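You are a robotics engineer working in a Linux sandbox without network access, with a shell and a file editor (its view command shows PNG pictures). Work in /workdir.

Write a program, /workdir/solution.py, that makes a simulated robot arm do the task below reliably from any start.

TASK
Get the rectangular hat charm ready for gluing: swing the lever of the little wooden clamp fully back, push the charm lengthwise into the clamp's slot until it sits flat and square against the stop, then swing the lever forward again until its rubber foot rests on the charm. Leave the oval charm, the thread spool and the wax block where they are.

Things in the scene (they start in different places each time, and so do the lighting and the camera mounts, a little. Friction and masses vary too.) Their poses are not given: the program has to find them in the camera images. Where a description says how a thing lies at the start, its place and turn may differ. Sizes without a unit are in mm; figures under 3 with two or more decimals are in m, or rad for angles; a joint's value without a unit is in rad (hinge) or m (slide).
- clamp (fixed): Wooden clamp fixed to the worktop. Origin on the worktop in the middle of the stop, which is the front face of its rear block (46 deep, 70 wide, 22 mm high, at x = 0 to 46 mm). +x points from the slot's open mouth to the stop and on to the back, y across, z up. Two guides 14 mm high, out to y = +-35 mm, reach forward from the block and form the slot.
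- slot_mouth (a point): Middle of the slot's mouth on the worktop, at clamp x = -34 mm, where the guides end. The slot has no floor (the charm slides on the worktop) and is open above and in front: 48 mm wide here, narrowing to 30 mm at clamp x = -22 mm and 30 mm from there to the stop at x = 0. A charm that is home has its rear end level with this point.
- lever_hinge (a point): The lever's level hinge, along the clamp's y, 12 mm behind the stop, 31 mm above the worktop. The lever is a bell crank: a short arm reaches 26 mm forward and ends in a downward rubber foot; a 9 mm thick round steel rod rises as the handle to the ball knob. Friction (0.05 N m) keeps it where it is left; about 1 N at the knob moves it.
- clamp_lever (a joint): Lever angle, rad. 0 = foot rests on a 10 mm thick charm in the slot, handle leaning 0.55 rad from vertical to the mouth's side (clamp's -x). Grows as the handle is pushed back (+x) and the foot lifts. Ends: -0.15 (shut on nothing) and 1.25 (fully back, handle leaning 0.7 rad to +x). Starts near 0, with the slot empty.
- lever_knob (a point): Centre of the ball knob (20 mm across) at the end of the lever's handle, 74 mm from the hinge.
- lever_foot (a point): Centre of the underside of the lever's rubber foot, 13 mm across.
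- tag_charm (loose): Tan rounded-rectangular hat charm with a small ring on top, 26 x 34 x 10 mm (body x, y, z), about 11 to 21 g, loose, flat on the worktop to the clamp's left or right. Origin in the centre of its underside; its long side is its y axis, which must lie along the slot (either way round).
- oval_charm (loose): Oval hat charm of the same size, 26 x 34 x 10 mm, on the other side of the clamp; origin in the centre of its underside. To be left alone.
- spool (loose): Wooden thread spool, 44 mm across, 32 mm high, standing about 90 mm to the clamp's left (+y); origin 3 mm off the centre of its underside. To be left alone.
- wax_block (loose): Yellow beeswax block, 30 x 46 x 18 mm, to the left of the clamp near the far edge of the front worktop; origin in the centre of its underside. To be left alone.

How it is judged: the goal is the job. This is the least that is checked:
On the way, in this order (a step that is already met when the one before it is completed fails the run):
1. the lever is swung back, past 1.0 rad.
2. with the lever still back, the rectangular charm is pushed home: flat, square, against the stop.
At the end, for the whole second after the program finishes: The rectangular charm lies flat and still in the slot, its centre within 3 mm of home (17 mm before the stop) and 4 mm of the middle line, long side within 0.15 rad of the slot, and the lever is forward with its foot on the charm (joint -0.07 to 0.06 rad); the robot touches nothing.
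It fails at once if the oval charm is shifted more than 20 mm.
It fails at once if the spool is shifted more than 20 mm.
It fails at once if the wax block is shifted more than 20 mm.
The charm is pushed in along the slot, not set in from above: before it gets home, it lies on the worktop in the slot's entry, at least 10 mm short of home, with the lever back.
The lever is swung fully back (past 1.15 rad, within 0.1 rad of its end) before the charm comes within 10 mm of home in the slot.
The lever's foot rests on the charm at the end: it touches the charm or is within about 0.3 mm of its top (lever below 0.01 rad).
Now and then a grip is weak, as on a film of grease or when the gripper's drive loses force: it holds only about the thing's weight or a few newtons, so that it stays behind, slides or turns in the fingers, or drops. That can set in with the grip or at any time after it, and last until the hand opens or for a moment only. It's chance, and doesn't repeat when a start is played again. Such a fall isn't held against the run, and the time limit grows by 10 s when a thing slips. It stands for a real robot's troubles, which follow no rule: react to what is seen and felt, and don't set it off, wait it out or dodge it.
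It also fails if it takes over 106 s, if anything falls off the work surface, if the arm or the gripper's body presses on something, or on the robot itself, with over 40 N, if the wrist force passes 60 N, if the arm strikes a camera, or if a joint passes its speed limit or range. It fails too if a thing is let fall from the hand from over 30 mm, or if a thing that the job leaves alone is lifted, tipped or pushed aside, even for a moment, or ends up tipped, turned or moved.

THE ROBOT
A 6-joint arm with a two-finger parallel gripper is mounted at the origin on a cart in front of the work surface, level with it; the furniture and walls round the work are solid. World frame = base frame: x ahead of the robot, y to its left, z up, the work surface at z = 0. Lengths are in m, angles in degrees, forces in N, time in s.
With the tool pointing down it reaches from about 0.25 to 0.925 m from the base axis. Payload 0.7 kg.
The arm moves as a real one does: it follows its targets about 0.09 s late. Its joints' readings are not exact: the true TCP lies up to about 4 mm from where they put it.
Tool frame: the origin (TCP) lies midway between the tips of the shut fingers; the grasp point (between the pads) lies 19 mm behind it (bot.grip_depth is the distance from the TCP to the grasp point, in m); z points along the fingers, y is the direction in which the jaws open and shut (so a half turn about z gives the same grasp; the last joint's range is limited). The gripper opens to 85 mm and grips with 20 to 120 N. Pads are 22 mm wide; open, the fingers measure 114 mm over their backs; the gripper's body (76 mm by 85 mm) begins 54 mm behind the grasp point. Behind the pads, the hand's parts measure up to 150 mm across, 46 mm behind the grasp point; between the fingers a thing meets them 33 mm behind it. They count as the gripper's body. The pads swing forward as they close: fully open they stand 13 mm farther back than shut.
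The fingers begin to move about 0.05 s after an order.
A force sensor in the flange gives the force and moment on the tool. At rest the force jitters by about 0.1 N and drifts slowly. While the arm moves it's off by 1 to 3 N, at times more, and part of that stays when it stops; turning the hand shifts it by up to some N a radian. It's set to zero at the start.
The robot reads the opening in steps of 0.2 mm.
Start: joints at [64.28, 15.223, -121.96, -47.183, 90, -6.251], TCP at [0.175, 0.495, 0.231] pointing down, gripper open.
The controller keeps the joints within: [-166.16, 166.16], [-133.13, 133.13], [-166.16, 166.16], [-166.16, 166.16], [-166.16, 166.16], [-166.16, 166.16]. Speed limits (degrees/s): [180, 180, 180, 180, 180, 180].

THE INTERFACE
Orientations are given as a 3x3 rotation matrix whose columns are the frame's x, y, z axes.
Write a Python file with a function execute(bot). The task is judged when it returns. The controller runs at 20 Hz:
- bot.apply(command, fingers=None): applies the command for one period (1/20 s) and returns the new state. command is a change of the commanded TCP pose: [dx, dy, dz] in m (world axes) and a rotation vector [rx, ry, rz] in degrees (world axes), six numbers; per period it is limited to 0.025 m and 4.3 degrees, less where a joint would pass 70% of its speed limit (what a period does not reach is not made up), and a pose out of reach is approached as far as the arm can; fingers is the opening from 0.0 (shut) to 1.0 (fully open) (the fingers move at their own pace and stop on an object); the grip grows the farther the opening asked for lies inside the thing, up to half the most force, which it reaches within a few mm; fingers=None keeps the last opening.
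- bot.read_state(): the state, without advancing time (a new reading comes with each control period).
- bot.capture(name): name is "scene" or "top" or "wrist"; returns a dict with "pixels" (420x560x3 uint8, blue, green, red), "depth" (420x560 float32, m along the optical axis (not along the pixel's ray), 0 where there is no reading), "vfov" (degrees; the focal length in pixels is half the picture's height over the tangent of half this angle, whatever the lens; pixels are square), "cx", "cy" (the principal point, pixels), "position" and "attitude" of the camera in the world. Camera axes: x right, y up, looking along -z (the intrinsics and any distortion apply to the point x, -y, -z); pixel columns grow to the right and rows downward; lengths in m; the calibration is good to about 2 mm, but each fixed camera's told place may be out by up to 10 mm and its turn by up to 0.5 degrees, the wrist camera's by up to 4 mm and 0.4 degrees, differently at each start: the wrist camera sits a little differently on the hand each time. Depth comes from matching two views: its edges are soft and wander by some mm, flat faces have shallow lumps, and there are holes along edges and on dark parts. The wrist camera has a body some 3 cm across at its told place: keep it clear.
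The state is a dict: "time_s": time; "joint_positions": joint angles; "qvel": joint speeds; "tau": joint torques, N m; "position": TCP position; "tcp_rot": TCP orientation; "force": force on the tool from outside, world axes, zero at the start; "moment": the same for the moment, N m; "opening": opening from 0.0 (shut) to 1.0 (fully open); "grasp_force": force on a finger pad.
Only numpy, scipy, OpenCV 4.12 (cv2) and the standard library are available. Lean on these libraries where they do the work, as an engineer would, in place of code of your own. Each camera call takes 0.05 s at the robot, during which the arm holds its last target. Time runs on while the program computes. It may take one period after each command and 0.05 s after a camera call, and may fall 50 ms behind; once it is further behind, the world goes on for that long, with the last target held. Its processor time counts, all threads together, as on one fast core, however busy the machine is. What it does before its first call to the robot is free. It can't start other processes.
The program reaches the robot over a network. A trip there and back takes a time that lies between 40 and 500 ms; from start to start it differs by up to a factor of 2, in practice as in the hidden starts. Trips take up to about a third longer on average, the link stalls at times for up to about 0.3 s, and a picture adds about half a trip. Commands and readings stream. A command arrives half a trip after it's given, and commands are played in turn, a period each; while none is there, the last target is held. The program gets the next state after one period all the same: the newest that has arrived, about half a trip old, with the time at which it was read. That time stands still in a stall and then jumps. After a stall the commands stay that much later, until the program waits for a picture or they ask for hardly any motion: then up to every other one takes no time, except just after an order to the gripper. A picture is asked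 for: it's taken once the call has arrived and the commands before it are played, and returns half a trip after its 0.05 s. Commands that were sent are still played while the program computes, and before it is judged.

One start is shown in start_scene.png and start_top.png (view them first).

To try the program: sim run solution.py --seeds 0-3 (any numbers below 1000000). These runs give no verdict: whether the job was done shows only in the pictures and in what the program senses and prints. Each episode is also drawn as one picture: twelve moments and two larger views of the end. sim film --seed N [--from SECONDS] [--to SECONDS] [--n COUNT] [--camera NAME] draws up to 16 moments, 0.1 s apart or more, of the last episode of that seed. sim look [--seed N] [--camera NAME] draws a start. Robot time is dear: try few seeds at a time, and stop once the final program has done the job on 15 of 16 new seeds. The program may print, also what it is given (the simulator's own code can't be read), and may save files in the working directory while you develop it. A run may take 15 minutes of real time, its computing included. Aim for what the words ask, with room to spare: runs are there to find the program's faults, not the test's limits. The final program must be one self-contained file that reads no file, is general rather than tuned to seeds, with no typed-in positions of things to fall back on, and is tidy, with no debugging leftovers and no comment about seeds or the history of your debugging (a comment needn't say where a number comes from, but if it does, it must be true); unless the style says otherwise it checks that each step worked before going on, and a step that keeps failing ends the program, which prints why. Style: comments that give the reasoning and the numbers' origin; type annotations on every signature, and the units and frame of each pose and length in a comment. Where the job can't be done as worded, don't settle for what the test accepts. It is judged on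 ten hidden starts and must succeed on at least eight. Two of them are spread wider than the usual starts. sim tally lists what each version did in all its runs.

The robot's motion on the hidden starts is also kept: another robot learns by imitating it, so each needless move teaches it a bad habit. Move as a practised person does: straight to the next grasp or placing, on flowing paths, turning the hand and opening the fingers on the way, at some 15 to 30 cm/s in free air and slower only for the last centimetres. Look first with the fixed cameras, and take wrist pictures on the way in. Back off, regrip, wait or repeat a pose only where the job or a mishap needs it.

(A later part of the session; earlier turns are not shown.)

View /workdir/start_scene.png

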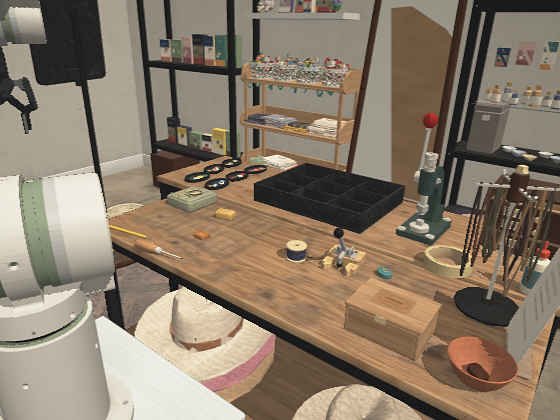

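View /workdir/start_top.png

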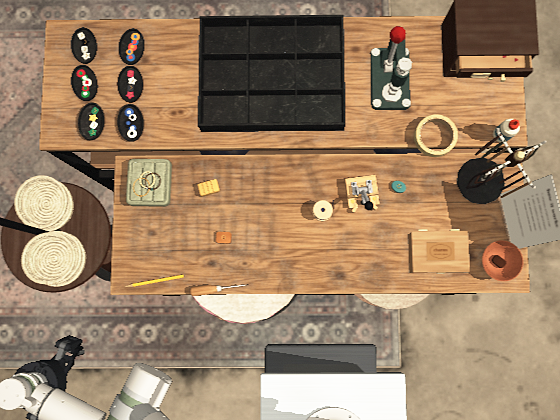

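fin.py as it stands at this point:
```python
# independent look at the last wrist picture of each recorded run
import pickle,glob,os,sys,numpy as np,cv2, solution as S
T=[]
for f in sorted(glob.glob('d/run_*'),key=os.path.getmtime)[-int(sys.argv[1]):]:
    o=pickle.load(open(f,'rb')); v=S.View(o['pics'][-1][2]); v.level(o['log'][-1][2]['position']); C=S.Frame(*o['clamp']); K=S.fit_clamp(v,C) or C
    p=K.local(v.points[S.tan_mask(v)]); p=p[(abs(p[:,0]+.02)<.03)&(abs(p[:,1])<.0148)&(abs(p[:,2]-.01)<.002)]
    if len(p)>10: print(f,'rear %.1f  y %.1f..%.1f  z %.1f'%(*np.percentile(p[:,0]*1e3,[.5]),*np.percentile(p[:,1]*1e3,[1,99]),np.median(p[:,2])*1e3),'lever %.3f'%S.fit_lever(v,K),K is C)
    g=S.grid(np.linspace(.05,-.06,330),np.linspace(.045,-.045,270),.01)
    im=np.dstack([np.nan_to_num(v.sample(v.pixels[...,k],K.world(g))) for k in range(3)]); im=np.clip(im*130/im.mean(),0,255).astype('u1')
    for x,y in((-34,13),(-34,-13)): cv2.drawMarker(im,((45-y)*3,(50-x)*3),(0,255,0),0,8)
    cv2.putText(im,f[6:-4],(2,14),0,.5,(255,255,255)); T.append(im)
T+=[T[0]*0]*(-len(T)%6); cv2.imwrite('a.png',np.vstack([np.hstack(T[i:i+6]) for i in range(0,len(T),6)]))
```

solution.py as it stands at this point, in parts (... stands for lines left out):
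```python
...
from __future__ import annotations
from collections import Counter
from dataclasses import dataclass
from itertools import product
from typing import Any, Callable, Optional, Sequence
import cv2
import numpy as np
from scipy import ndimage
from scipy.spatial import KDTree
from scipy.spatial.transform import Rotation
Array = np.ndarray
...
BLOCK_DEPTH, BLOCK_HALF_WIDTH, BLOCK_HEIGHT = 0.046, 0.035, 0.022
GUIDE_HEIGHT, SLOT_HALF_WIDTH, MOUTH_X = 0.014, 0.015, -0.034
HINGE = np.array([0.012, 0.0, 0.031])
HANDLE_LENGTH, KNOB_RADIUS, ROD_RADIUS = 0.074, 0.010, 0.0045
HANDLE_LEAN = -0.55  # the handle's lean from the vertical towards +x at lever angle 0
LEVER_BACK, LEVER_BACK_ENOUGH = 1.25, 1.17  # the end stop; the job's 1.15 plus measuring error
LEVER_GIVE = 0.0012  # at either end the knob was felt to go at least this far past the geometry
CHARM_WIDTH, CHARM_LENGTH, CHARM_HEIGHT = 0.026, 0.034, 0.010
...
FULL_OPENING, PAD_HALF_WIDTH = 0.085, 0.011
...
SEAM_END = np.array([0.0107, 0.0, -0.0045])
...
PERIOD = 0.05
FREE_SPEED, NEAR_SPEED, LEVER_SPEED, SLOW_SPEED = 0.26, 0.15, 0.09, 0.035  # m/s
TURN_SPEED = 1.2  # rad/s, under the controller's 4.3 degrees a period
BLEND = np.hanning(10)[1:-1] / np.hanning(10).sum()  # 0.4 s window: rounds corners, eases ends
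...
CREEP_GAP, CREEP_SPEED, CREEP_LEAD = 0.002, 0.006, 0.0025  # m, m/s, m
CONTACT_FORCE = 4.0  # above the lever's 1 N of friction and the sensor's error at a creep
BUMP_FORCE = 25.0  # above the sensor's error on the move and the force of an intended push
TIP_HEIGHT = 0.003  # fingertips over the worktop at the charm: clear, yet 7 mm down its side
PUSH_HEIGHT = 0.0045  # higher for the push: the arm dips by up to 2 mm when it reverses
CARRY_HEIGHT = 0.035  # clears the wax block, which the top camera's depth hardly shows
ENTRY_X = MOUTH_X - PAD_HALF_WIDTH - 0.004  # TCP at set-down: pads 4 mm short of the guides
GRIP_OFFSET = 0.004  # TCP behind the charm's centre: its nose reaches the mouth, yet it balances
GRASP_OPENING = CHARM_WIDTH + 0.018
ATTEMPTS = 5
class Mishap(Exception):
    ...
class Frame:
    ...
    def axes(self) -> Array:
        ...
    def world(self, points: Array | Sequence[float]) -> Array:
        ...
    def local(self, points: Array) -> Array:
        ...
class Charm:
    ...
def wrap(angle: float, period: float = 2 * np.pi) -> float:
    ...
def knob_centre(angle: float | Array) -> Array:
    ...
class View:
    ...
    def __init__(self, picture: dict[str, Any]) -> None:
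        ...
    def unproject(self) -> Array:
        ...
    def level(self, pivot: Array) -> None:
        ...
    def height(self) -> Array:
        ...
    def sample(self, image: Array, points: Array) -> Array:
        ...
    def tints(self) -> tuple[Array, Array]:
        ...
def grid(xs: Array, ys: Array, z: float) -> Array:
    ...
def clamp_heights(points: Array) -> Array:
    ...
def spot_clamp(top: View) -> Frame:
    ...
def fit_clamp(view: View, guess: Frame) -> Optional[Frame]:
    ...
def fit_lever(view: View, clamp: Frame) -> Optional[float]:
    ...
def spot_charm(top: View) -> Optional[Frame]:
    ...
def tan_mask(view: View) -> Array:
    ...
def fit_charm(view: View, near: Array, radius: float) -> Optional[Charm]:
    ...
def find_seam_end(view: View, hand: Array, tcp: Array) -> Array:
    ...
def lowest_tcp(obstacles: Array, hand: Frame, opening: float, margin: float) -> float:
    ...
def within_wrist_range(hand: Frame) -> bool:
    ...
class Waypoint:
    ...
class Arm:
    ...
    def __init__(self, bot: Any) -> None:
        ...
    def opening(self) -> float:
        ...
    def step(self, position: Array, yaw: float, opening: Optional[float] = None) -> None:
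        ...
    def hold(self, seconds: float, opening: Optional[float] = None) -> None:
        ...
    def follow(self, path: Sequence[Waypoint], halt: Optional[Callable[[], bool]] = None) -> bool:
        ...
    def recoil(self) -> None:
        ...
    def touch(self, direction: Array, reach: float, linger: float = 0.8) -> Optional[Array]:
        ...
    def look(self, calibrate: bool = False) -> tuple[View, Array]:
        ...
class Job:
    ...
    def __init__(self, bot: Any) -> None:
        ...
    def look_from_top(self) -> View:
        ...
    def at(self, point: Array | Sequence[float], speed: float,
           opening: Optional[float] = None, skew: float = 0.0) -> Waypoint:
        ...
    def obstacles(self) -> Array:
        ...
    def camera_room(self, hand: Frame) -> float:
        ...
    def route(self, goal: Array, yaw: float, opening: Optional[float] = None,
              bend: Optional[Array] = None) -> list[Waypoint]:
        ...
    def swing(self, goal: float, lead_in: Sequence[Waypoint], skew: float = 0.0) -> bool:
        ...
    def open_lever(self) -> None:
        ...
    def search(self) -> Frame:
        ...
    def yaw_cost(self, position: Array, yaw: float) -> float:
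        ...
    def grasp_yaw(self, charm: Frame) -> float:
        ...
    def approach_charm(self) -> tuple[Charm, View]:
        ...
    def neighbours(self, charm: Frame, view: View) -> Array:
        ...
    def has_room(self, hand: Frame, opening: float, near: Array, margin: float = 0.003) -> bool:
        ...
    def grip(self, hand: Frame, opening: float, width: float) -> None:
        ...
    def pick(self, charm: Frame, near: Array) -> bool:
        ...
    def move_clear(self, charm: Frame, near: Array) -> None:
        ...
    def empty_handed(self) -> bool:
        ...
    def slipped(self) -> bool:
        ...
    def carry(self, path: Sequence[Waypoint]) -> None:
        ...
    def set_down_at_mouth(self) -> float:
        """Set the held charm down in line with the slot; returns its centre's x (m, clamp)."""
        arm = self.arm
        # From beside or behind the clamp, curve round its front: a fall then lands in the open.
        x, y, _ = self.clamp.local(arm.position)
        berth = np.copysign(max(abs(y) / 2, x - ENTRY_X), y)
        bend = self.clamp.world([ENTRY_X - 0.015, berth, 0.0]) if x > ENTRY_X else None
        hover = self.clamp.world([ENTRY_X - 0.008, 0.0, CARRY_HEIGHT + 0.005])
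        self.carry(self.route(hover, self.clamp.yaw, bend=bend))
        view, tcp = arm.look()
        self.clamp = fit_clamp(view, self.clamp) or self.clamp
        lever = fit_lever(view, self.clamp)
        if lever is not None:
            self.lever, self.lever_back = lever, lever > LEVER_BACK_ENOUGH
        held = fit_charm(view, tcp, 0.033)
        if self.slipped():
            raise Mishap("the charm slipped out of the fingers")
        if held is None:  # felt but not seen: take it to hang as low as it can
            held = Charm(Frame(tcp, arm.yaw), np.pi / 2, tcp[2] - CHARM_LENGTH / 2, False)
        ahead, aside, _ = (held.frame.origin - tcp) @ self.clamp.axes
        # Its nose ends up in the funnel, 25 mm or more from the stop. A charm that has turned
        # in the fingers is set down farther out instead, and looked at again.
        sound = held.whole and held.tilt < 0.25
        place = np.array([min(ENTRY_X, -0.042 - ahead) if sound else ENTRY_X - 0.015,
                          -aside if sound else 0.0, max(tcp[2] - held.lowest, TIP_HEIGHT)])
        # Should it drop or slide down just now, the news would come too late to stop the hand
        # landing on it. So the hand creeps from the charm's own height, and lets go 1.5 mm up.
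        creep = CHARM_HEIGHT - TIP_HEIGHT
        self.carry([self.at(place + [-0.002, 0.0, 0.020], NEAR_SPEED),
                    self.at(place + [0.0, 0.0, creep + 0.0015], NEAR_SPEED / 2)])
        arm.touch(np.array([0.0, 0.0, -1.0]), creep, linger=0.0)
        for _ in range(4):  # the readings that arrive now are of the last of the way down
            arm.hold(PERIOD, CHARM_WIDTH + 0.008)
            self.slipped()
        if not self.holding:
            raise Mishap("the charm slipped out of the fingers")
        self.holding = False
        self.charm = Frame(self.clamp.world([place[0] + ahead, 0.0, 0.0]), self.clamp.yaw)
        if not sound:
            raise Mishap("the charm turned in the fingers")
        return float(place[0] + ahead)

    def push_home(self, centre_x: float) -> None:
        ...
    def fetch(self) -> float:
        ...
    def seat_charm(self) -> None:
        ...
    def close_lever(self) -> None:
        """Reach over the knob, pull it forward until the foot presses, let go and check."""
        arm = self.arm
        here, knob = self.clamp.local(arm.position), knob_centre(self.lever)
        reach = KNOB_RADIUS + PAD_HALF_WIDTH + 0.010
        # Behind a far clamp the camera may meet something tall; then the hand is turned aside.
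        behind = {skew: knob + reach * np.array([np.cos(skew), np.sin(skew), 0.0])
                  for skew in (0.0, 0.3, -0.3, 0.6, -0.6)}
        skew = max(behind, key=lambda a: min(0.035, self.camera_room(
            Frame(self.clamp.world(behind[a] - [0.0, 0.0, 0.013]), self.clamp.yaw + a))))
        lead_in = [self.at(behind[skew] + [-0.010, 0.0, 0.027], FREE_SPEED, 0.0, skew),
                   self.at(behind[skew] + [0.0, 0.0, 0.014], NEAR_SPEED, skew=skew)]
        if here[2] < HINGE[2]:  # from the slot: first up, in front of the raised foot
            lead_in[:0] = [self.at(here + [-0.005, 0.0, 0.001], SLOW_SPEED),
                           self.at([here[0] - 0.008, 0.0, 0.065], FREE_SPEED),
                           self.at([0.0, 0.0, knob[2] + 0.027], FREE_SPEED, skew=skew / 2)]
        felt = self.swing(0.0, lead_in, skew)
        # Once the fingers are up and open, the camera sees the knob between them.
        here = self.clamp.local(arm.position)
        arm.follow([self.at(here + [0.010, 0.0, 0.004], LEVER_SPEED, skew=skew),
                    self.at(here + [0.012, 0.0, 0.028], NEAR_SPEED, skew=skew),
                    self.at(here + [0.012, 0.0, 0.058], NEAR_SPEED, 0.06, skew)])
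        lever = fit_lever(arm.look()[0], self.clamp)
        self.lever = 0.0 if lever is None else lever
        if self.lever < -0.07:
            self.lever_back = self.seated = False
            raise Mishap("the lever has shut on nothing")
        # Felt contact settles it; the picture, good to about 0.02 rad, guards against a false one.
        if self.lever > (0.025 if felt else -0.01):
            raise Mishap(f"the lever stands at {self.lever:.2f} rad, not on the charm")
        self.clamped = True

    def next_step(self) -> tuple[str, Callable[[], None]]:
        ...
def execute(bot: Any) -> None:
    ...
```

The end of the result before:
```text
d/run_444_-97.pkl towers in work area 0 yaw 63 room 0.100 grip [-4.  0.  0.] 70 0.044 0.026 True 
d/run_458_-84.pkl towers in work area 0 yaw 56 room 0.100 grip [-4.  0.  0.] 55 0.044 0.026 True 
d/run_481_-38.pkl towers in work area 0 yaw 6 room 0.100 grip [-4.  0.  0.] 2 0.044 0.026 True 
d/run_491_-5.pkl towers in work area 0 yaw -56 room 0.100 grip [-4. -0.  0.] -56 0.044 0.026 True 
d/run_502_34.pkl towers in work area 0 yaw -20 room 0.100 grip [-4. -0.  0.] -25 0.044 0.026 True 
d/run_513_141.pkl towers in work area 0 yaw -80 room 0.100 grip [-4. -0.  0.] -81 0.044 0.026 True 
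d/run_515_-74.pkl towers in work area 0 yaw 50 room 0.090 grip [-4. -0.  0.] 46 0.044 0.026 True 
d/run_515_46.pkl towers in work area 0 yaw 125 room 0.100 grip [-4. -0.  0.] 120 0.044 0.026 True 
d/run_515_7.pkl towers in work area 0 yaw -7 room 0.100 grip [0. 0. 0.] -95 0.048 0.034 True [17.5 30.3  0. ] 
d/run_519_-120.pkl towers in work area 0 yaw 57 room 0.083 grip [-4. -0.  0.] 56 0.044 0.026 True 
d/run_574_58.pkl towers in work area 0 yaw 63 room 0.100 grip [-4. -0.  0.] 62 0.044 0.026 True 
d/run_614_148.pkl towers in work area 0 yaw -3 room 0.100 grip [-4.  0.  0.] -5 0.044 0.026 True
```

```bash
cd /workdir; python3 -c "
from scipy.spatial import KDTree; import numpy as np; print(KDTree(np.empty((0,2))).query(np.ones((2,2))))"; cat solution.py devtail.py > dev.py; (cat dev.py; tail -8 dev_down.py) > x.py; mv x.py dev_down.py; sed 's/for skew in (0.0, 0.3, -0.3, 0.6, -0.6)/for skew in (0.6,)/' dev.py > dev_skew.py; tail -9 dev_down.py | head -3
sim run dev.py --seeds 102,114,139; sim run dev_down.py --seeds 120; sim run dev_skew.py --seeds 137; python3 fin.py 5
```

View /workdir/a.png

```text
(array([inf, inf]), array([0, 0]))
        _pk.dump(dict(log=r.log,pics=r.pics,ev=r.ev,clamp=(J[0].clamp.origin,J[0].clamp.yaw)),open(name,'wb'))
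_H={'n':0,'t':0}
def HOOK(s,c,f,j):
seed 102: ran (28.57 s, 0.13 s of it while the program computed)
  peaks (forces smoothed over 0.04 s; joint_speed as a share of its limit): {'wrist_N': 13.43, 'joint_speed': 0.48}
  printed:
      0.8 spot_clamp [516.  44.   0.] -10.0
      0.8 spot_charm [ 577.6 -237.2    5. ] 125.3
      3.7 find_seam_end [12.2 -0.5  0. ]
      3.7 fit_clamp [515.1  45.9   0.5] -8.2
      3.7 fit_lever -0.12
      6.9 touch 0.39 mm past expected steps 21
     10.0 fit_charm [ 580.7 -237.1    5.2] 123.2 tilt 0.01 low -0.2 whole True table 0.3
     14.6 fit_clamp [514.9  46.1   0.9] -8.9
     14.6 fit_lever 1.248
     14.6 fit_charm [460.2  53.8  42. ] 173.6 tilt 0.01 low 35.9 whole True table 0.9
     16.9 touch None steps 32
     20.0 touch 0.36 mm past expected steps 21
     24.1 touch 0.08 mm past expected steps 22
     25.4 fit_lever -0.008
    Done: the charm is against the stop and the foot rests on it.
      peak along -9.8;  peak along -1.2;  peak along -10.9;  peak along -8.2;/workdir/d/run_515_46.pkl
seed 114: ran (31.43 s, 0.15 s of it while the program computed)
  peaks (forces smoothed over 0.04 s; joint_speed as a share of its limit): {'wrist_N': 15.02, 'joint_speed': 0.42}
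  printed:
      0.8 spot_clamp [516. -36.   0.] 10.0
      0.8 spot_charm [ 514.7 -252.3    5. ] -141.4
      3.9 find_seam_end [ 9.5  0.3 -2. ]
      3.9 fit_clamp [530.9 -27.5  -0.9] 10.5
      3.9 fit_lever 0.028
      6.7 touch 0.18 mm past expected steps 16
      8.6 fit_charm [ 534.8 -245.5    4.3] -141.5 tilt 0.01 low -0.2 whole True table -0.7
     14.9 fit_charm [ 536.9 -209.9    4.2] -146.1 tilt 0.01 low -0.2 whole True table -0.7
     18.1 fit_clamp [531.  -27.4  -0.2] 9.6
     18.1 fit_lever 1.244
     18.1 fit_charm [480.2 -36.2  41.1] -168.1 tilt 0.01 low 36.1 whole True table -0.2
     20.1 touch None steps 26
     23.1 touch 0.19 mm past expected steps 17
     27.1 touch -0.16 mm past expected steps 23
     28.4 fit_lever -0.012
    Done: the charm is against the stop and the foot rests on it.
      peak along -12.2;  peak along -0.4;  peak along -12.4;  peak along -9.2;/workdir/d/run_531_-27.pkl
seed 139: ran (23.91 s, 0.14 s of it while the program computed)
  peaks (forces smoothed over 0.04 s; joint_speed as a share of its limit): {'wrist_N': 15.79, 'joint_speed': 0.4}
  printed:
      0.7 spot_clamp [574. -78.   0.] -20.0
      0.7 spot_charm [459.3 -91.8   5. ] 176.9
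      3.9 find_seam_end [ 8.8 -1.  -5. ]
      3.9 fit_clamp [569.3 -69.8  -1.3] -19.2
      3.9 fit_lever 0.012
      6.7 touch -0.54 mm past expected steps 17
      8.3 fit_charm [457.9 -86.1   4.8] -179.6 tilt 0.01 low -0.1 whole True table -0.3
     11.0 fit_clamp [568.8 -70.   -0.3] -19.1
     11.0 fit_lever 1.248
     11.0 fit_charm [519.4 -55.5  40.2] 163.0 tilt 0.00 low 35.5 whole True table -0.3
     12.9 touch None steps 26
     16.0 touch 0.24 mm past expected steps 18
     19.7 touch -0.46 mm past expected steps 16
     20.9 fit_lever -0.012
    Done: the charm is against the stop and the foot rests on it.
      peak along -11.5;  peak along -0.3;  peak along -11.9;  peak along -10.4;/workdir/d/run_569_-70.pkl
seed 102 drawn, picture: /workdir/pics/film_26_102.png
seed 114 drawn, picture: /workdir/pics/film_26_114.png
seed 139 drawn, picture: /workdir/pics/film_26_139.png
3 run
seed 120: ran (35.53 s, 0.09 s of it while the program computed)
  peaks (forces smoothed over 0.04 s; joint_speed as a share of its limit): {'wrist_N': 29.1, 'joint_speed': 0.39}
  printed:
      1.0 spot_clamp [ 438. -104.    0.] 10.0
      1.0 spot_charm [462.7 284.8   5. ] 63.3
      4.4 find_seam_end [11.5 -1.7 -3.2]
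      4.4 fit_clamp [443.6 -97.2  -0.7] 7.4
      4.4 fit_lever -0.108
      7.5 touch 0.34 mm past expected steps 20
     10.1 fit_charm [470.  292.5   4.2] -109.8 tilt 0.00 low -0.2 whole True table -0.7
     14.3 fit_clamp [443.9 -97.1   0.1] 7.2
     14.3 fit_lever 1.248
     14.3 fit_charm [ 391.2 -100.7   43.5] -172.3 tilt 0.00 low 38.3 whole True table 0.1
     16.0 touch -0.23 mm past expected steps 21
    While seating the charm: the charm slipped out of the fingers.
    While seating the charm: the hand met something on its way.
     18.2 fit_charm [ 391.6 -111.7    4.9] -175.9 tilt 0.01 low -0.1 whole True table -0.1
     21.0 fit_clamp [443.9 -97.1   0.1] 7.4
     21.0 fit_lever 1.252
     21.0 fit_charm [ 393.5 -106.    41. ] -172.1 tilt 0.01 low 35.9 whole True table 0.1
     23.4 touch None steps 35
     26.6 touch 0.50 mm past expected steps 22
     30.6 touch -0.44 mm past expected steps 22
     32.2 fit_lever -0.016
    Done: the charm is against the stop and the foot rests on it.
      peak along -10.6;  peak along -27.4;  peak along -1.9;  peak along -12.4;  peak along -9.5;/workdir/d/run_444_-97.pkl
seed 120 drawn, picture: /workdir/pics/film_27_120.png
1 run
seed 137: ran (27.61 s, 0.08 s of it while the program computed)
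  peaks (forces smoothed over 0.04 s; joint_speed as a share of its limit): {'wrist_N': 12.94, 'joint_speed': 0.4}
  printed:
      0.8 spot_clamp [ 432. -114.    0.] 5.0
      0.8 spot_charm [433.8 386.1   5. ] 66.1
      4.0 find_seam_end [14.2  1.5 -3. ]
      4.0 fit_clamp [ 446.1 -106.    -1.3] 6.5
      4.0 fit_lever 0.04
      6.7 touch -0.72 mm past expected steps 14
      9.6 fit_charm [447. 392.   4.] -112.5 tilt 0.01 low -0.1 whole True table -1.1
     14.0 fit_clamp [ 446.1 -106.2   -0.1] 6.2
     14.0 fit_lever 1.248
     14.0 fit_charm [ 393.9 -109.1   43.6] -170.0 tilt 0.00 low 38.7 whole True table -0.1
     16.0 touch None steps 27
     18.9 touch -0.04 mm past expected steps 15
     23.0 touch 0.43 mm past expected steps 23
     24.4 fit_lever -0.016
    Done: the charm is against the stop and the foot rests on it.
      peak along -11.4;  peak along -1.7;  peak along -11.7;  peak along -8.7;/workdir/d/run_446_-106.pkl
seed 137 drawn, picture: /workdir/pics/film_28_137.png
1 run
d/run_569_-70.pkl rear -34.0  y -8.4..13.2  z 10.1 lever -0.004 False
d/run_515_46.pkl rear -34.2  y -9.8..12.3  z 10.1 lever -0.008 False
d/run_531_-27.pkl rear -33.8  y -10.2..13.1  z 10.1 lever -0.004 False
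d/run_444_-97.pkl rear -34.6  y -8.8..13.1  z 10.0 lever -0.008 False
d/run_446_-106.pkl rear -34.6  y -10.4..13.5  z 10.0 lever -0.004 False
```

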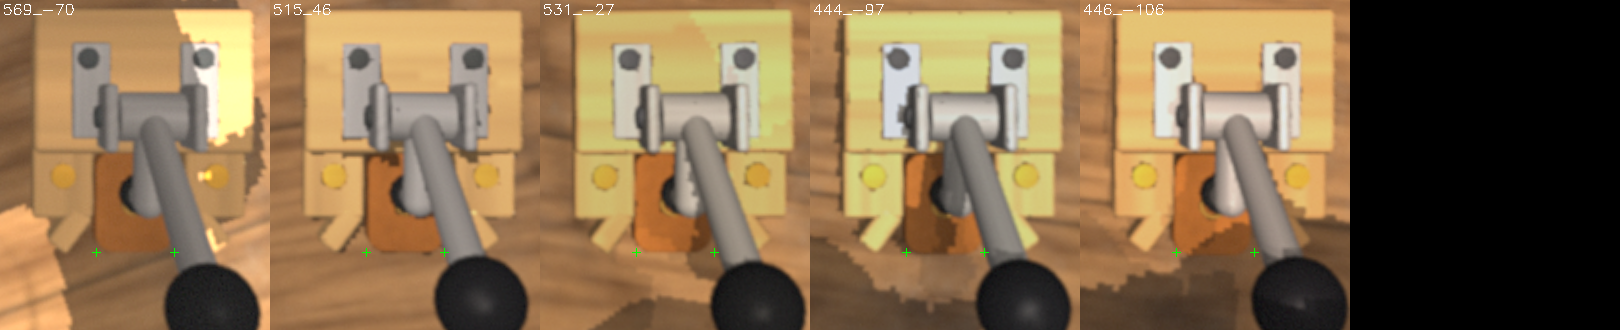

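```bash
cd /workdir; cat > ed.py <<'E'
s=open('solution.py').read()
def R(a,b):
    global s
    assert s.count(a)==1,(s.count(a),a); s=s.replace(a,b)
R('''        arm.touch(np.array([0.0, 0.0, -1.0]), creep, linger=0.0)
''','''        if arm.touch(np.array([0.0, 0.0, -1.0]), creep, linger=0.0) is not None:
            arm.hold(0.4)  # until the readings show the force eased off
''')
open('solution.py','w').write(s)
E
python3 ed.py; cat solution.py devtail.py > dev.py; (cat dev.py; cat <<'E'
_sc=spot_charm; _n=[0]
def spot_charm(v):
    _n[0]+=1; return None if _n[0]<3 else _sc(v)
E
) > dev_s.py; sim run dev_s.py --seeds 1; cat -n solution.py; awk 'length>100' solution.py
```

```text
seed 1: ran (30.7 s, 0.12 s of it while the program computed)
  peaks (forces smoothed over 0.04 s; joint_speed as a share of its limit): {'wrist_N': 15.44, 'joint_speed': 0.36}
  printed:
      0.7 spot_clamp [444. 200.   0.] 20.0
      0.7 spot_charm None
      3.0 find_seam_end [ 9.4 -2.5 -5. ]
      3.0 fit_clamp [451.1 199.1  -0.9] 21.3
      3.0 fit_lever -0.088
      5.9 touch 0.33 mm past expected steps 17
      7.2 fit_charm [330.6 292.4  13.9] -84.8 tilt 0.41 low 5.1 whole False table -1.1
      7.6 spot_charm None
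      9.8 spot_charm [ 580. -146.    5.] -144.1
     13.5 fit_charm [ 591.1 -145.1    4.2] -143.8 tilt 0.01 low -0.1 whole True table -0.9
     17.5 fit_clamp [451.1 199.2  -0.1] 20.9
     17.5 fit_lever 1.248
     17.5 fit_charm [402.2 180.2  42.3] -156.3 tilt 0.00 low 37.4 whole True table -0.1
     19.5 touch None steps 28
     22.6 touch 0.41 mm past expected steps 18
     26.4 touch -0.52 mm past expected steps 17
     27.7 fit_lever -0.012
    Done: the charm is against the stop and the foot rests on it.
      peak along -12.7;  peak along -0.5;  peak along -11.6;  peak along -7.8;/workdir/d/run_451_199.pkl
seed 1 drawn, picture: /workdir/pics/film_29_1.png
1 run
     1	"""Clamp the rectangular hat charm: lever back, charm pushed into the slot, lever forward.
     2	
     3	The top camera finds the clamp, the charm and the obstacles to about a centimetre; wrist pictures
     4	taken on the way in refine that to about a millimetre. The lever and the charm are pushed with the
     5	side of the shut fingers, and every push ends on a contact that is felt where the picture put it.
     6	
     7	Units are m, rad, N and s throughout. Frames:
     8	  world  the robot's base frame, z up;
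     9	  clamp  origin on the worktop in the middle of the stop, x from the mouth to the stop, z up;
    10	  tool   origin at the TCP, z along the fingers, y along the jaws, x towards the wrist camera.
    11	The hand always points down; its yaw is the heading of the tool's x axis in the world.
    12	"""
    13	from __future__ import annotations
    14	
    15	from collections import Counter
    16	from dataclasses import dataclass
    17	from itertools import product
    18	from typing import Any, Callable, Optional, Sequence
    19	
    20	import cv2
    21	import numpy as np
    22	from scipy import ndimage
    23	from scipy.spatial import KDTree
    24	from scipy.spatial.transform import Rotation
    25	
    26	Array = np.ndarray
    27	
    28	# Clamp and charm, from the task's description (m, rad, clamp frame).
    29	BLOCK_DEPTH, BLOCK_HALF_WIDTH, BLOCK_HEIGHT = 0.046, 0.035, 0.022
    30	GUIDE_HEIGHT, SLOT_HALF_WIDTH, MOUTH_X = 0.014, 0.015, -0.034
    31	HINGE = np.array([0.012, 0.0, 0.031])
    32	HANDLE_LENGTH, KNOB_RADIUS, ROD_RADIUS = 0.074, 0.010, 0.0045
    33	HANDLE_LEAN = -0.55  # the handle's lean from the vertical towards +x at lever angle 0
    34	LEVER_BACK, LEVER_BACK_ENOUGH = 1.25, 1.17  # the end stop; the job's 1.15 plus measuring error
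    35	LEVER_GIVE = 0.0012  # at either end the knob was felt to go at least this far past the geometry
    36	CHARM_WIDTH, CHARM_LENGTH, CHARM_HEIGHT = 0.026, 0.034, 0.010
    37	
    38	# The hand (m, tool frame).
    39	FULL_OPENING, PAD_HALF_WIDTH = 0.085, 0.011
    40	# Where the wrist camera shows the front end of the seam between the shut pads when its told pose
    41	# is right. Found by comparing pictures with the poses at which the fingers touched things.
    42	SEAM_END = np.array([0.0107, 0.0, -0.0045])
    43	
    44	# Motion.
    45	PERIOD = 0.05
    46	FREE_SPEED, NEAR_SPEED, LEVER_SPEED, SLOW_SPEED = 0.26, 0.15, 0.09, 0.035  # m/s
    47	TURN_SPEED = 1.2  # rad/s, under the controller's 4.3 degrees a period
    48	BLEND = np.hanning(10)[1:-1] / np.hanning(10).sum()  # 0.4 s window: rounds corners, eases ends
    49	# The arm is stiff (about 6 N/mm sideways, as measured) and a force is reported some 0.4 s after
    50	# the command that caused it, so a push slows to a creep shortly before its expected contact.
    51	CREEP_GAP, CREEP_SPEED, CREEP_LEAD = 0.002, 0.006, 0.0025  # m, m/s, m
    52	CONTACT_FORCE = 4.0  # above the lever's 1 N of friction and the sensor's error at a creep
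    53	BUMP_FORCE = 25.0  # above the sensor's error on the move and the force of an intended push
    54	TIP_HEIGHT = 0.003  # fingertips over the worktop at the charm: clear, yet 7 mm down its side
    55	PUSH_HEIGHT = 0.0045  # higher for the push: the arm dips by up to 2 mm when it reverses
    56	CARRY_HEIGHT = 0.035  # clears the wax block, which the top camera's depth hardly shows
    57	ENTRY_X = MOUTH_X - PAD_HALF_WIDTH - 0.004  # TCP at set-down: pads 4 mm short of the guides
    58	GRIP_OFFSET = 0.004  # TCP behind the charm's centre: its nose reaches the mouth, yet it balances
    59	GRASP_OPENING = CHARM_WIDTH + 0.018
    60	ATTEMPTS = 5
    61	
    62	
    63	class Mishap(Exception):
    64	    """A step did not work; the message says why."""
    65	
    66	
    67	@dataclass(frozen=True)
    68	class Frame:
    69	    """A level frame: origin (m, world) and yaw (rad, about the world's z)."""
    70	
    71	    origin: Array
    72	    yaw: float
    73	
    74	    @property
    75	    def axes(self) -> Array:
    76	        """The frame's axes as columns, in the world."""
    77	        c, s = np.cos(self.yaw), np.sin(self.yaw)
    78	        return np.array([[c, -s, 0.0], [s, c, 0.0], [0.0, 0.0, 1.0]])
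    79	
    80	    def world(self, points: Array | Sequence[float]) -> Array:
    81	        """Points (m) from this frame to the world."""
    82	        return np.asarray(points) @ self.axes.T + self.origin
    83	
    84	    def local(self, points: Array) -> Array:
    85	        """Points (m) from the world to this frame."""
    86	        return (points - self.origin) @ self.axes
    87	
    88	
    89	@dataclass(frozen=True)
    90	class Charm:
    91	    """A sighting of the charm."""
    92	
    93	    frame: Frame  # origin at the centre of its body, x along its long side (either way round)
    94	    tilt: float  # rad between its top face and the level
    95	    lowest: float  # m, world z of its lowest corner
    96	    whole: bool  # the outline seen has the charm's size
    97	
    98	
    99	def wrap(angle: float, period: float = 2 * np.pi) -> float:
   100	    """The angle (rad) brought to within half a period of zero."""
   101	    return float((angle + period / 2) % period - period / 2)
   102	
   103	
   104	def knob_centre(angle: float | Array) -> Array:
   105	    """The knob's centre (m, clamp frame) at the lever angle or angles (rad)."""
   106	    lean = np.asarray(angle) + HANDLE_LEAN
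   107	    return HINGE + HANDLE_LENGTH * np.stack([np.sin(lean), 0 * lean, np.cos(lean)], -1)
   108	
   109	
   110	# ------------------------------------------------------------------------------------- seeing
   111	
   112	class View:
   113	    """A picture with its points in the world, levelled on the worktop."""
   114	
   115	    def __init__(self, picture: dict[str, Any]) -> None:
   116	        self.pixels = picture["pixels"]
   117	        self.position = np.array(picture["position"], float)  # m, world
   118	        self.attitude = np.array(picture["attitude"], float)
   119	        depth = picture["depth"]
   120	        rows, cols = depth.shape
   121	        self.focal = rows / 2 / np.tan(np.radians(picture["vfov"]) / 2)
   122	        self.principal = np.array([picture["cx"], picture["cy"]])
   123	        u, v = np.meshgrid(np.arange(cols) - picture["cx"], np.arange(rows) - picture["cy"])
   124	        self.rays = np.stack([u / self.focal, -v / self.focal, -np.ones_like(u)], -1)
   125	        self.depth = np.where(depth > 0, depth, np.nan)
   126	        self.points = self.unproject()  # m, world; NaN where the depth has a hole
   127	        self.table = 0.0  # m, world z of the worktop
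   128	
   129	    def unproject(self) -> Array:
   130	        """Each pixel's point (m, world)."""
   131	        return (self.rays @ self.attitude.T) * self.depth[..., None] + self.position
   132	
   133	    def level(self, pivot: Array) -> None:
   134	        """Turn the camera about the pivot (m, world) until the worktop is level in the picture."""
   135	        points = self.points[::5, ::5].reshape(-1, 3)
   136	        # The cart before the worktop (x < 0.3 m) is about as high, but is not the same plane.
   137	        points = points[(abs(points[:, 2]) < 0.03) & (points[:, 0] > 0.3)]
   138	        if len(points) < 300:
   139	            raise Mishap("the worktop is not in the picture")
   140	        basis = np.c_[points[:, :2] - pivot[:2], np.ones(len(points))]
   141	        plane = np.array([0.0, 0.0, np.median(points[:, 2])])
   142	        for _ in range(5):
   143	            misfit = abs(points[:, 2] - basis @ plane)
   144	            flat = misfit < 2.5 * np.median(misfit)
   145	            plane = np.linalg.lstsq(basis[flat], points[flat, 2], rcond=None)[0]
   146	        turn = Rotation.from_rotvec([-plane[1], plane[0], 0.0]).as_matrix()
   147	        self.position = pivot + turn @ (self.position - pivot)
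   148	        self.attitude = turn @ self.attitude
   149	        self.points = self.unproject()
   150	        self.table = float(plane[2])
   151	
   152	    @property
   153	    def height(self) -> Array:
   154	        """Each pixel's height (m) over the worktop."""
   155	        return self.points[..., 2] - self.table
   156	
   157	    def sample(self, image: Array, points: Array) -> Array:
   158	        """An image's values where a grid of points (m, world) appears; NaN outside it."""
   159	        p = (points - self.position) @ self.attitude
   160	        uv = (self.principal + self.focal * p[..., :2] * [-1, 1] / p[..., 2:]).astype(np.float32)
   161	        return cv2.remap(image.astype(np.float32), uv, None, cv2.INTER_LINEAR, borderValue=np.nan)
   162	
   163	    def tints(self) -> tuple[Array, Array]:
   164	        """log(red/green) and log(green/blue) less the worktop's: light and shade cancel out."""
   165	        blue, green, red = cv2.split(np.log(cv2.blur(self.pixels.astype(np.float32), (2, 2)) + 4))
   166	        wood = (abs(self.height) < 0.006) & (self.points[..., 0] > 0.3)
   167	        redness, yellowness = red - green, green - blue
   168	        return redness - np.median(redness[wood]), yellowness - np.median(yellowness[wood])
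   169	
   170	
   171	def grid(xs: Array, ys: Array, z: float) -> Array:
   172	    """A level grid of points (m) at height z, indexed [x, y]."""
   173	    x, y = np.meshgrid(xs, ys, indexing="ij")
   174	    return np.stack([x, y, np.full_like(x, z)], -1)
   175	
   176	
   177	def clamp_heights(points: Array) -> Array:
   178	    """The height (m) of the clamp's wooden parts at points (m, clamp frame)."""
   179	    x, y = points[..., 0], abs(points[..., 1])
   180	    block = (x >= 0) & (x <= BLOCK_DEPTH) & (y <= BLOCK_HALF_WIDTH)
   181	    guides = (x >= MOUTH_X) & (x < 0) & (y >= SLOT_HALF_WIDTH) & (y <= BLOCK_HALF_WIDTH)
   182	    return block * BLOCK_HEIGHT + guides * GUIDE_HEIGHT
   183	
   184	
   185	def spot_clamp(top: View) -> Frame:
   186	    """The clamp's frame, to a centimetre: match its relief and its pale outline from above."""
   187	    cell, half = 0.002, 32
   188	    floor = grid(np.arange(0.26, 0.8, cell), np.arange(-0.5, 0.6, cell), top.table + 0.018)
   189	    # Wood, steel and knob are all less red than the worktop, by 0.1 or more.
   190	    pale = np.nan_to_num(top.sample(np.clip(-top.tints()[0] / 0.12, 0, 1), floor))
   191	    relief = np.nan_to_num(top.sample(np.clip(top.height, 0, 0.05), floor))
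   192	    span = np.arange(-half, half + 1) * cell
   193	    best_score, best = 0.0, None
   194	    for yaw in np.radians(np.arange(-75, 76, 5)):  # the mouth must face the robot to be used
   195	        local = Frame(np.zeros(3), yaw).local(grid(span, span, 0.0))
   196	        handle = (abs(local[..., 0] + 0.008) < 0.028) & (abs(local[..., 1]) < 0.007)
   197	        model = np.where(handle, 0.05, clamp_heights(local)).astype(np.float32)
   198	        score = (cv2.matchTemplate(pale, (model > 0).astype(np.float32), cv2.TM_CCOEFF_NORMED)
   199	                 + cv2.matchTemplate(relief, cv2.GaussianBlur(model, (0, 0), 2),
   200	                                     cv2.TM_CCOEFF_NORMED))
   201	        _, peak, _, (j, i) = cv2.minMaxLoc(score)
   202	        if peak > best_score:
   203	            best_score, best = peak, Frame(floor[i + half, j + half] * [1, 1, 0], float(yaw))
   204	    if best is None or best_score < 1.0:
   205	        raise Mishap("the top camera does not show the clamp")
   206	    return best
   207	
   208	
   209	def fit_clamp(view: View, guess: Frame) -> Optional[Frame]:
   210	    """The clamp's frame from the four edges of its block in a wrist picture, if they fit.
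   211	
   212	    The relief is first slid into place, up to 30 mm from the guess. Then each edge is taken to
   213	    lie where the depth crosses half its step; opposite edges are averaged, so that their
   214	    softness cancels.
   215	    """
   216	    frame = Frame(np.append(guess.origin[:2], view.table), guess.yaw)
   217	    height = view.height
   218	    span = np.arange(-85, 86) * 0.001
   219	    floor = grid(span, span, BLOCK_HEIGHT)
   220	    relief = np.nan_to_num(view.sample(np.clip(height, 0, BLOCK_HEIGHT), frame.world(floor)))
   221	    model = clamp_heights(floor[30:-30, 30:-30]).astype(np.float32)
   222	    j, i = cv2.minMaxLoc(cv2.matchTemplate(relief, model, cv2.TM_SQDIFF))[2]
   223	    frame = Frame(frame.world([(i - 30) * 0.001, (j - 30) * 0.001, 0.0]), frame.yaw)
   224	    g = np.arange(-0.06, 0.07, 0.0005) + 0.00025
   225	    along = (g > 0.006) & (g < 0.040)
   226	    guides = (abs(g) > 0.021) & (abs(g) < 0.031)
   227	    for band in (0.008, 0.006, 0.004, 0.004):
   228	        seen = view.sample(height, frame.world(grid(g, g, BLOCK_HEIGHT)))
   229	        if np.isnan(seen).all():
   230	            return None
   231	        gap, nearest = ndimage.distance_transform_edt(np.isnan(seen), return_indices=True)
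   232	        seen = seen[tuple(nearest)]
   233	        # With the lever back, its rod hides the middle of the rear edge.
   234	        rod = seen[abs(g - BLOCK_DEPTH) < band].max(0) > BLOCK_HEIGHT + 0.008
   235	        across = (abs(g) < 0.029) & ~(ndimage.binary_dilation(rod, iterations=6) & (abs(g) < 0.02))
   236	        over_table = np.clip((seen - BLOCK_HEIGHT / 2) / 0.006 + 0.5, 0, 1)
   237	        over_guide = np.clip((seen - (BLOCK_HEIGHT + GUIDE_HEIGHT) / 2) / 0.003 + 0.5, 0, 1)
   238	        # How far (m) each edge bulges beyond the model's, along the edge.
   239	        left, right, rear, front = ((2 * strip.mean(1) - 1) * band for strip in (
   240	            over_table[along][:, abs(g - BLOCK_HALF_WIDTH) < band],
   241	            over_table[along][:, abs(g + BLOCK_HALF_WIDTH) < band],
< truncated lines 266-731 >
...7	    def has_room(self, hand: Frame, opening: float, near: Array, margin: float = 0.003) -> bool:
   708	        """Whether the hand fits at a pose with an opening (m) among the near points (m, world).
   709	
   710	        The default margin (m) is the arm's tracking error. The coarser obstacle map adds the
   711	        tall things that the wrist camera does not see.
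   712	        """
   713	        tall = np.vstack([self.obstacles(), self.towers])
   714	        return hand.origin[2] > max(lowest_tcp(near, hand, opening, margin),
   715	                                    lowest_tcp(tall[tall[:, 2] > 0.04], hand, opening, 0.0))
   716	
   717	    def grip(self, hand: Frame, opening: float, width: float) -> None:
   718	        """Come down to a pose with an opening (m) and close on the charm, a width (m) across."""
   719	        arm = self.arm
   720	        arm.follow([Waypoint(hand.world([0.0, 0.0, 0.028]), hand.yaw, NEAR_SPEED, opening),
   721	                    Waypoint(hand.world([0.0, 0.0, 0.008]), hand.yaw, NEAR_SPEED / 1.5),
   722	                    Waypoint(hand.origin, hand.yaw, SLOW_SPEED)])
   723	        # Ordering 12 mm less than the charm gives a firm grip, and shows at once if it is gone.
   724	        for _ in range(round(1.5 / PERIOD)):
   725	            arm.hold(PERIOD, width - 0.012)
   726	            if arm.opening < width + 0.002:
   727	                break
   728	        if not width - 0.006 < arm.opening < width + 0.002:
   729	            arm.hold(0.3, opening)
   730	            raise Mishap("the fingers did not close on the charm's sides")
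   731	
   732	    def pick(self, charm: Frame, near: Array) -> bool:
   733	        """Grip the charm by its long sides, if the near points (m, world) leave room for that.
   734	
   735	        The charm's frame is at the height of the fingertips, with x along the hand's.
   736	        """
   737	        for opening, offset in product((GRASP_OPENING, CHARM_WIDTH + 0.010),
   738	                                       (GRIP_OFFSET, -0.003, 0.011, -0.010)):
   739	            hand = Frame(charm.world([-offset, 0.0, 0.0]), charm.yaw)
   740	            if self.has_room(hand, opening, near):
   741	                self.grip(hand, opening, CHARM_WIDTH)
   742	                self.holding = True
   743	                return True
   744	        return False
   745	
   746	    def move_clear(self, charm: Frame, near: Array) -> None:
   747	        """Take a hemmed-in charm by its ends and shift it to where its sides can be gripped.
   748	
   749	        The hand is much slimmer across its jaws than along them. The arguments are as for pick.
   750	        """
   751	        arm, opening = self.arm, CHARM_LENGTH + 0.014
   752	        yaws = [yaw for yaw in charm.yaw + np.array([-0.5, 0.5]) * np.pi
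   753	                if within_wrist_range(Frame(charm.origin, yaw))]
   754	        shifts = [0.035 * Frame(charm.origin, a).axes[:, 0] for a in np.arange(12) * np.pi / 6]
   755	        # Towards the slot's entry is on the way, and away from the worktop's edges.
   756	        entry = self.clamp.world([ENTRY_X, 0.0, 0.0])
   757	        shifts.sort(key=lambda shift: np.linalg.norm(charm.origin + shift - entry))
   758	        for yaw, offset in product(sorted(yaws, key=lambda a: self.yaw_cost(charm.origin, a)),
   759	                                   (0.0, 0.008, -0.008)):
   760	            hand = Frame(Frame(charm.origin, yaw).world([offset, 0.0, 0.0]), yaw)
   761	            if not self.has_room(hand, opening, near):
   762	                continue
   763	            for shift in shifts:
   764	                if (self.has_room(Frame(hand.origin + shift, yaw), opening, near, 0.008)
   765	                        and self.has_room(Frame(charm.origin + shift, charm.yaw),
   766	                                          GRASP_OPENING, near, 0.010)):
   767	                    # The hand makes its quarter turn over the free side.
   768	                    arm.follow(self.route(hand.world([0.0, 0.0, 0.04]), yaw, opening,
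   769	                                          hand.origin + 2.5 * shift))
   770	                    self.grip(hand, opening, CHARM_LENGTH)
   771	                    raised = hand.world([0.0, 0.0, 0.004])
   772	                    arm.follow([Waypoint(raised, yaw, LEVER_SPEED),
   773	                                Waypoint(raised + shift, yaw, LEVER_SPEED),
   774	                                Waypoint(hand.origin + shift, yaw, SLOW_SPEED)])
   775	                    arm.hold(0.25, opening)
   776	                    self.charm = Frame(charm.origin + shift, charm.yaw)
   777	                    return
   778	        raise Mishap("there is no room for the fingers beside the charm")
   779	
   780	    def empty_handed(self) -> bool:
   781	        """Whether the fingers have closed past the charm; a firm grip reads 2.3 mm under it."""
   782	        return self.arm.opening < CHARM_WIDTH - 0.006
   783	
   784	    def slipped(self) -> bool:
   785	        """Watch the grip. If the charm is gone, take it to lie under the hand."""
   786	        if self.holding and self.empty_handed():
   787	            self.holding = False
   788	            self.charm = Frame(self.arm.state["position"] * [1, 1, 0], self.arm.yaw)
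   789	        return not self.holding
   790	
   791	    def carry(self, path: Sequence[Waypoint]) -> None:
   792	        """Follow a path with the charm in the hand."""
   793	        if not self.arm.follow(path, self.slipped):
   794	            raise Mishap("the charm slipped out of the fingers")
   795	
   796	    def set_down_at_mouth(self) -> float:
   797	        """Set the held charm down in line with the slot; returns its centre's x (m, clamp)."""
   798	        arm = self.arm
   799	        # From beside or behind the clamp, curve round its front: a fall then lands in the open.
   800	        x, y, _ = self.clamp.local(arm.position)
   801	        berth = np.copysign(max(abs(y) / 2, x - ENTRY_X), y)
   802	        bend = self.clamp.world([ENTRY_X - 0.015, berth, 0.0]) if x > ENTRY_X else None
   803	        hover = self.clamp.world([ENTRY_X - 0.008, 0.0, CARRY_HEIGHT + 0.005])
   804	        self.carry(self.route(hover, self.clamp.yaw, bend=bend))
   805	        view, tcp = arm.look()
   806	        self.clamp = fit_clamp(view, self.clamp) or self.clamp
   807	        lever = fit_lever(view, self.clamp)
   808	        if lever is not None:
   809	            self.lever, self.lever_back = lever, lever > LEVER_BACK_ENOUGH
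   810	        held = fit_charm(view, tcp, 0.033)
   811	        if self.slipped():
   812	            raise Mishap("the charm slipped out of the fingers")
   813	        if held is None:  # felt but not seen: take it to hang as low as it can
   814	            held = Charm(Frame(tcp, arm.yaw), np.pi / 2, tcp[2] - CHARM_LENGTH / 2, False)
   815	        ahead, aside, _ = (held.frame.origin - tcp) @ self.clamp.axes
   816	        # Its nose ends up in the funnel, 25 mm or more from the stop. A charm that has turned
   817	        # in the fingers is set down farther out instead, and looked at again.
   818	        sound = held.whole and held.tilt < 0.25
   819	        place = np.array([min(ENTRY_X, -0.042 - ahead) if sound else ENTRY_X - 0.015,
   820	                          -aside if sound else 0.0, max(tcp[2] - held.lowest, TIP_HEIGHT)])
   821	        # Should it drop or slide down just now, the news would come too late to stop the hand
   822	        # landing on it. So the hand creeps from the charm's own height, and lets go 1.5 mm up.
   823	        creep = CHARM_HEIGHT - TIP_HEIGHT
   824	        self.carry([self.at(place + [-0.002, 0.0, 0.020], NEAR_SPEED),
   825	                    self.at(place + [0.0, 0.0, creep + 0.0015], NEAR_SPEED / 2)])
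   826	        if arm.touch(np.array([0.0, 0.0, -1.0]), creep, linger=0.0) is not None:
   827	            arm.hold(0.4)  # until the readings show the force eased off
   828	        for _ in range(4):  # the readings that arrive now are of the last of the way down
   829	            arm.hold(PERIOD, CHARM_WIDTH + 0.008)
   830	            self.slipped()
   831	        if not self.holding:
   832	            raise Mishap("the charm slipped out of the fingers")
   833	        self.holding = False
   834	        self.charm = Frame(self.clamp.world([place[0] + ahead, 0.0, 0.0]), self.clamp.yaw)
   835	        if not sound:
   836	            raise Mishap("the charm turned in the fingers")
   837	        return float(place[0] + ahead)
   838	
   839	    def push_home(self, centre_x: float) -> None:
   840	        """Get behind the charm, whose centre is at centre_x (m, clamp), and push it to the stop."""
   841	        arm = self.arm
   842	        behind = centre_x - CHARM_LENGTH / 2 - PAD_HALF_WIDTH - 0.004
   843	        at_home = -CHARM_LENGTH - PAD_HALF_WIDTH
   844	        arm.follow([self.at([behind, 0.0, PUSH_HEIGHT], NEAR_SPEED / 1.5)])
   845	        arm.hold(2 * PERIOD, 0.0)  # the fingers are shut before they have crossed the 4 mm
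   846	        arm.follow([self.at([at_home - CREEP_GAP, 0.0, PUSH_HEIGHT], SLOW_SPEED)])
   847	        contact = arm.touch(self.clamp.axes[:, 0], CREEP_GAP + 0.005)
   848	        if contact is None or abs(self.clamp.local(contact)[0] - at_home) > 0.003:
   849	            arm.follow([self.at([at_home - 0.012, 0.0, PUSH_HEIGHT], NEAR_SPEED)])
   850	            raise Mishap("the charm did not stop where its home is")
   851	        self.seated = True
   852	
   853	    def fetch(self) -> float:
   854	        """Get the charm to lie in line with the slot; returns its centre's x (m, clamp)."""
   855	        for _ in range(2):
   856	            if self.holding:
   857	                break
   858	            charm, view = self.approach_charm()
   859	            x, y, _ = self.clamp.local(charm.frame.origin)
   860	            skew = wrap(charm.frame.yaw - self.clamp.yaw, np.pi)
   861	            # After a mishap it may lie in the entry already; the funnel then straightens it.
   862	            if (-0.07 < x < 0 and charm.tilt < 0.1 and abs(skew) < 0.25
   863	                    and max(abs(y), abs(y + skew * CHARM_LENGTH / 2)) < 0.004):
   864	                behind = [x - CHARM_LENGTH / 2 - PAD_HALF_WIDTH - 0.004, 0.0, 0.02]
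   865	                self.arm.follow(self.route(self.clamp.world(behind), self.clamp.yaw, 0.0))
   866	                return float(x)
   867	            underside = max(view.table, charm.frame.origin[2] - CHARM_HEIGHT / 2 - 0.001)
   868	            frame = Frame(np.append(charm.frame.origin[:2], underside + TIP_HEIGHT),
   869	                          self.arm.yaw + wrap(charm.frame.yaw - self.arm.yaw, np.pi))
   870	            near = self.neighbours(frame, view)
   871	            if not self.pick(frame, near):
   872	                self.move_clear(frame, near)
   873	        if not self.holding:
   874	            raise Mishap("the charm is still hemmed in")
   875	        return self.set_down_at_mouth()
   876	
   877	    def seat_charm(self) -> None:
   878	        """Bring the charm from wherever it is to the stop."""
   879	        centre_x = self.fetch()
   880	        if not self.lever_back:
   881	            raise Mishap("the lever is not fully back")
   882	        self.push_home(centre_x)
   883	
   884	    def close_lever(self) -> None:
   885	        """Reach over the knob, pull it forward until the foot presses, let go and check."""
   886	        arm = self.arm
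   887	        here, knob = self.clamp.local(arm.position), knob_centre(self.lever)
   888	        reach = KNOB_RADIUS + PAD_HALF_WIDTH + 0.010
   889	        # Behind a far clamp the camera may meet something tall; then the hand is turned aside.
   890	        behind = {skew: knob + reach * np.array([np.cos(skew), np.sin(skew), 0.0])
   891	                  for skew in (0.0, 0.3, -0.3, 0.6, -0.6)}
   892	        skew = max(behind, key=lambda a: min(0.035, self.camera_room(
   893	            Frame(self.clamp.world(behind[a] - [0.0, 0.0, 0.013]), self.clamp.yaw + a))))
   894	        lead_in = [self.at(behind[skew] + [-0.010, 0.0, 0.027], FREE_SPEED, 0.0, skew),
   895	                   self.at(behind[skew] + [0.0, 0.0, 0.014], NEAR_SPEED, skew=skew)]
   896	        if here[2] < HINGE[2]:  # from the slot: first up, in front of the raised foot
   897	            lead_in[:0] = [self.at(here + [-0.005, 0.0, 0.001], SLOW_SPEED),
   898	                           self.at([here[0] - 0.008, 0.0, 0.065], FREE_SPEED),
   899	                           self.at([0.0, 0.0, knob[2] + 0.027], FREE_SPEED, skew=skew / 2)]
   900	        felt = self.swing(0.0, lead_in, skew)
   901	        # Once the fingers are up and open, the camera sees the knob between them.
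   902	        here = self.clamp.local(arm.position)
   903	        arm.follow([self.at(here + [0.010, 0.0, 0.004], LEVER_SPEED, skew=skew),
   904	                    self.at(here + [0.012, 0.0, 0.028], NEAR_SPEED, skew=skew),
   905	                    self.at(here + [0.012, 0.0, 0.058], NEAR_SPEED, 0.06, skew)])
   906	        lever = fit_lever(arm.look()[0], self.clamp)
   907	        self.lever = 0.0 if lever is None else lever
   908	        if self.lever < -0.07:
   909	            self.lever_back = self.seated = False
   910	            raise Mishap("the lever has shut on nothing")
   911	        # Felt contact settles it; the picture, good to about 0.02 rad, guards against a false one.
   912	        if self.lever > (0.025 if felt else -0.01):
   913	            raise Mishap(f"the lever stands at {self.lever:.2f} rad, not on the charm")
   914	        self.clamped = True
   915	
   916	    def next_step(self) -> tuple[str, Callable[[], None]]:
   917	        """What is to be done next, and the method that does it."""
   918	        if not self.lever_back and not self.holding:
   919	            return "swinging the lever back", self.open_lever
   920	        if not self.seated:
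   921	            return "seating the charm", self.seat_charm
   922	        return "swinging the lever forward", self.close_lever
   923	
   924	
   925	def execute(bot: Any) -> None:
   926	    """Do the job, or print why it could not be done."""
   927	    try:
   928	        job = Job(bot)
   929	    except Mishap as mishap:
   930	        print(f"Stopped: {mishap}.")
   931	        return
   932	    failures: Counter[str] = Counter()
   933	    while not job.clamped:
   934	        name, step = job.next_step()
   935	        try:
   936	            step()
   937	        except Mishap as mishap:
   938	            failures[name] += 1
   939	            print(f"While {name}: {mishap}.")
   940	            if failures[name] == ATTEMPTS:
   941	                print(f"Stopped: {name} has failed {ATTEMPTS} times.")
   942	                return
   943	    print("Done: the charm is against the stop and the foot rests on it.")
```

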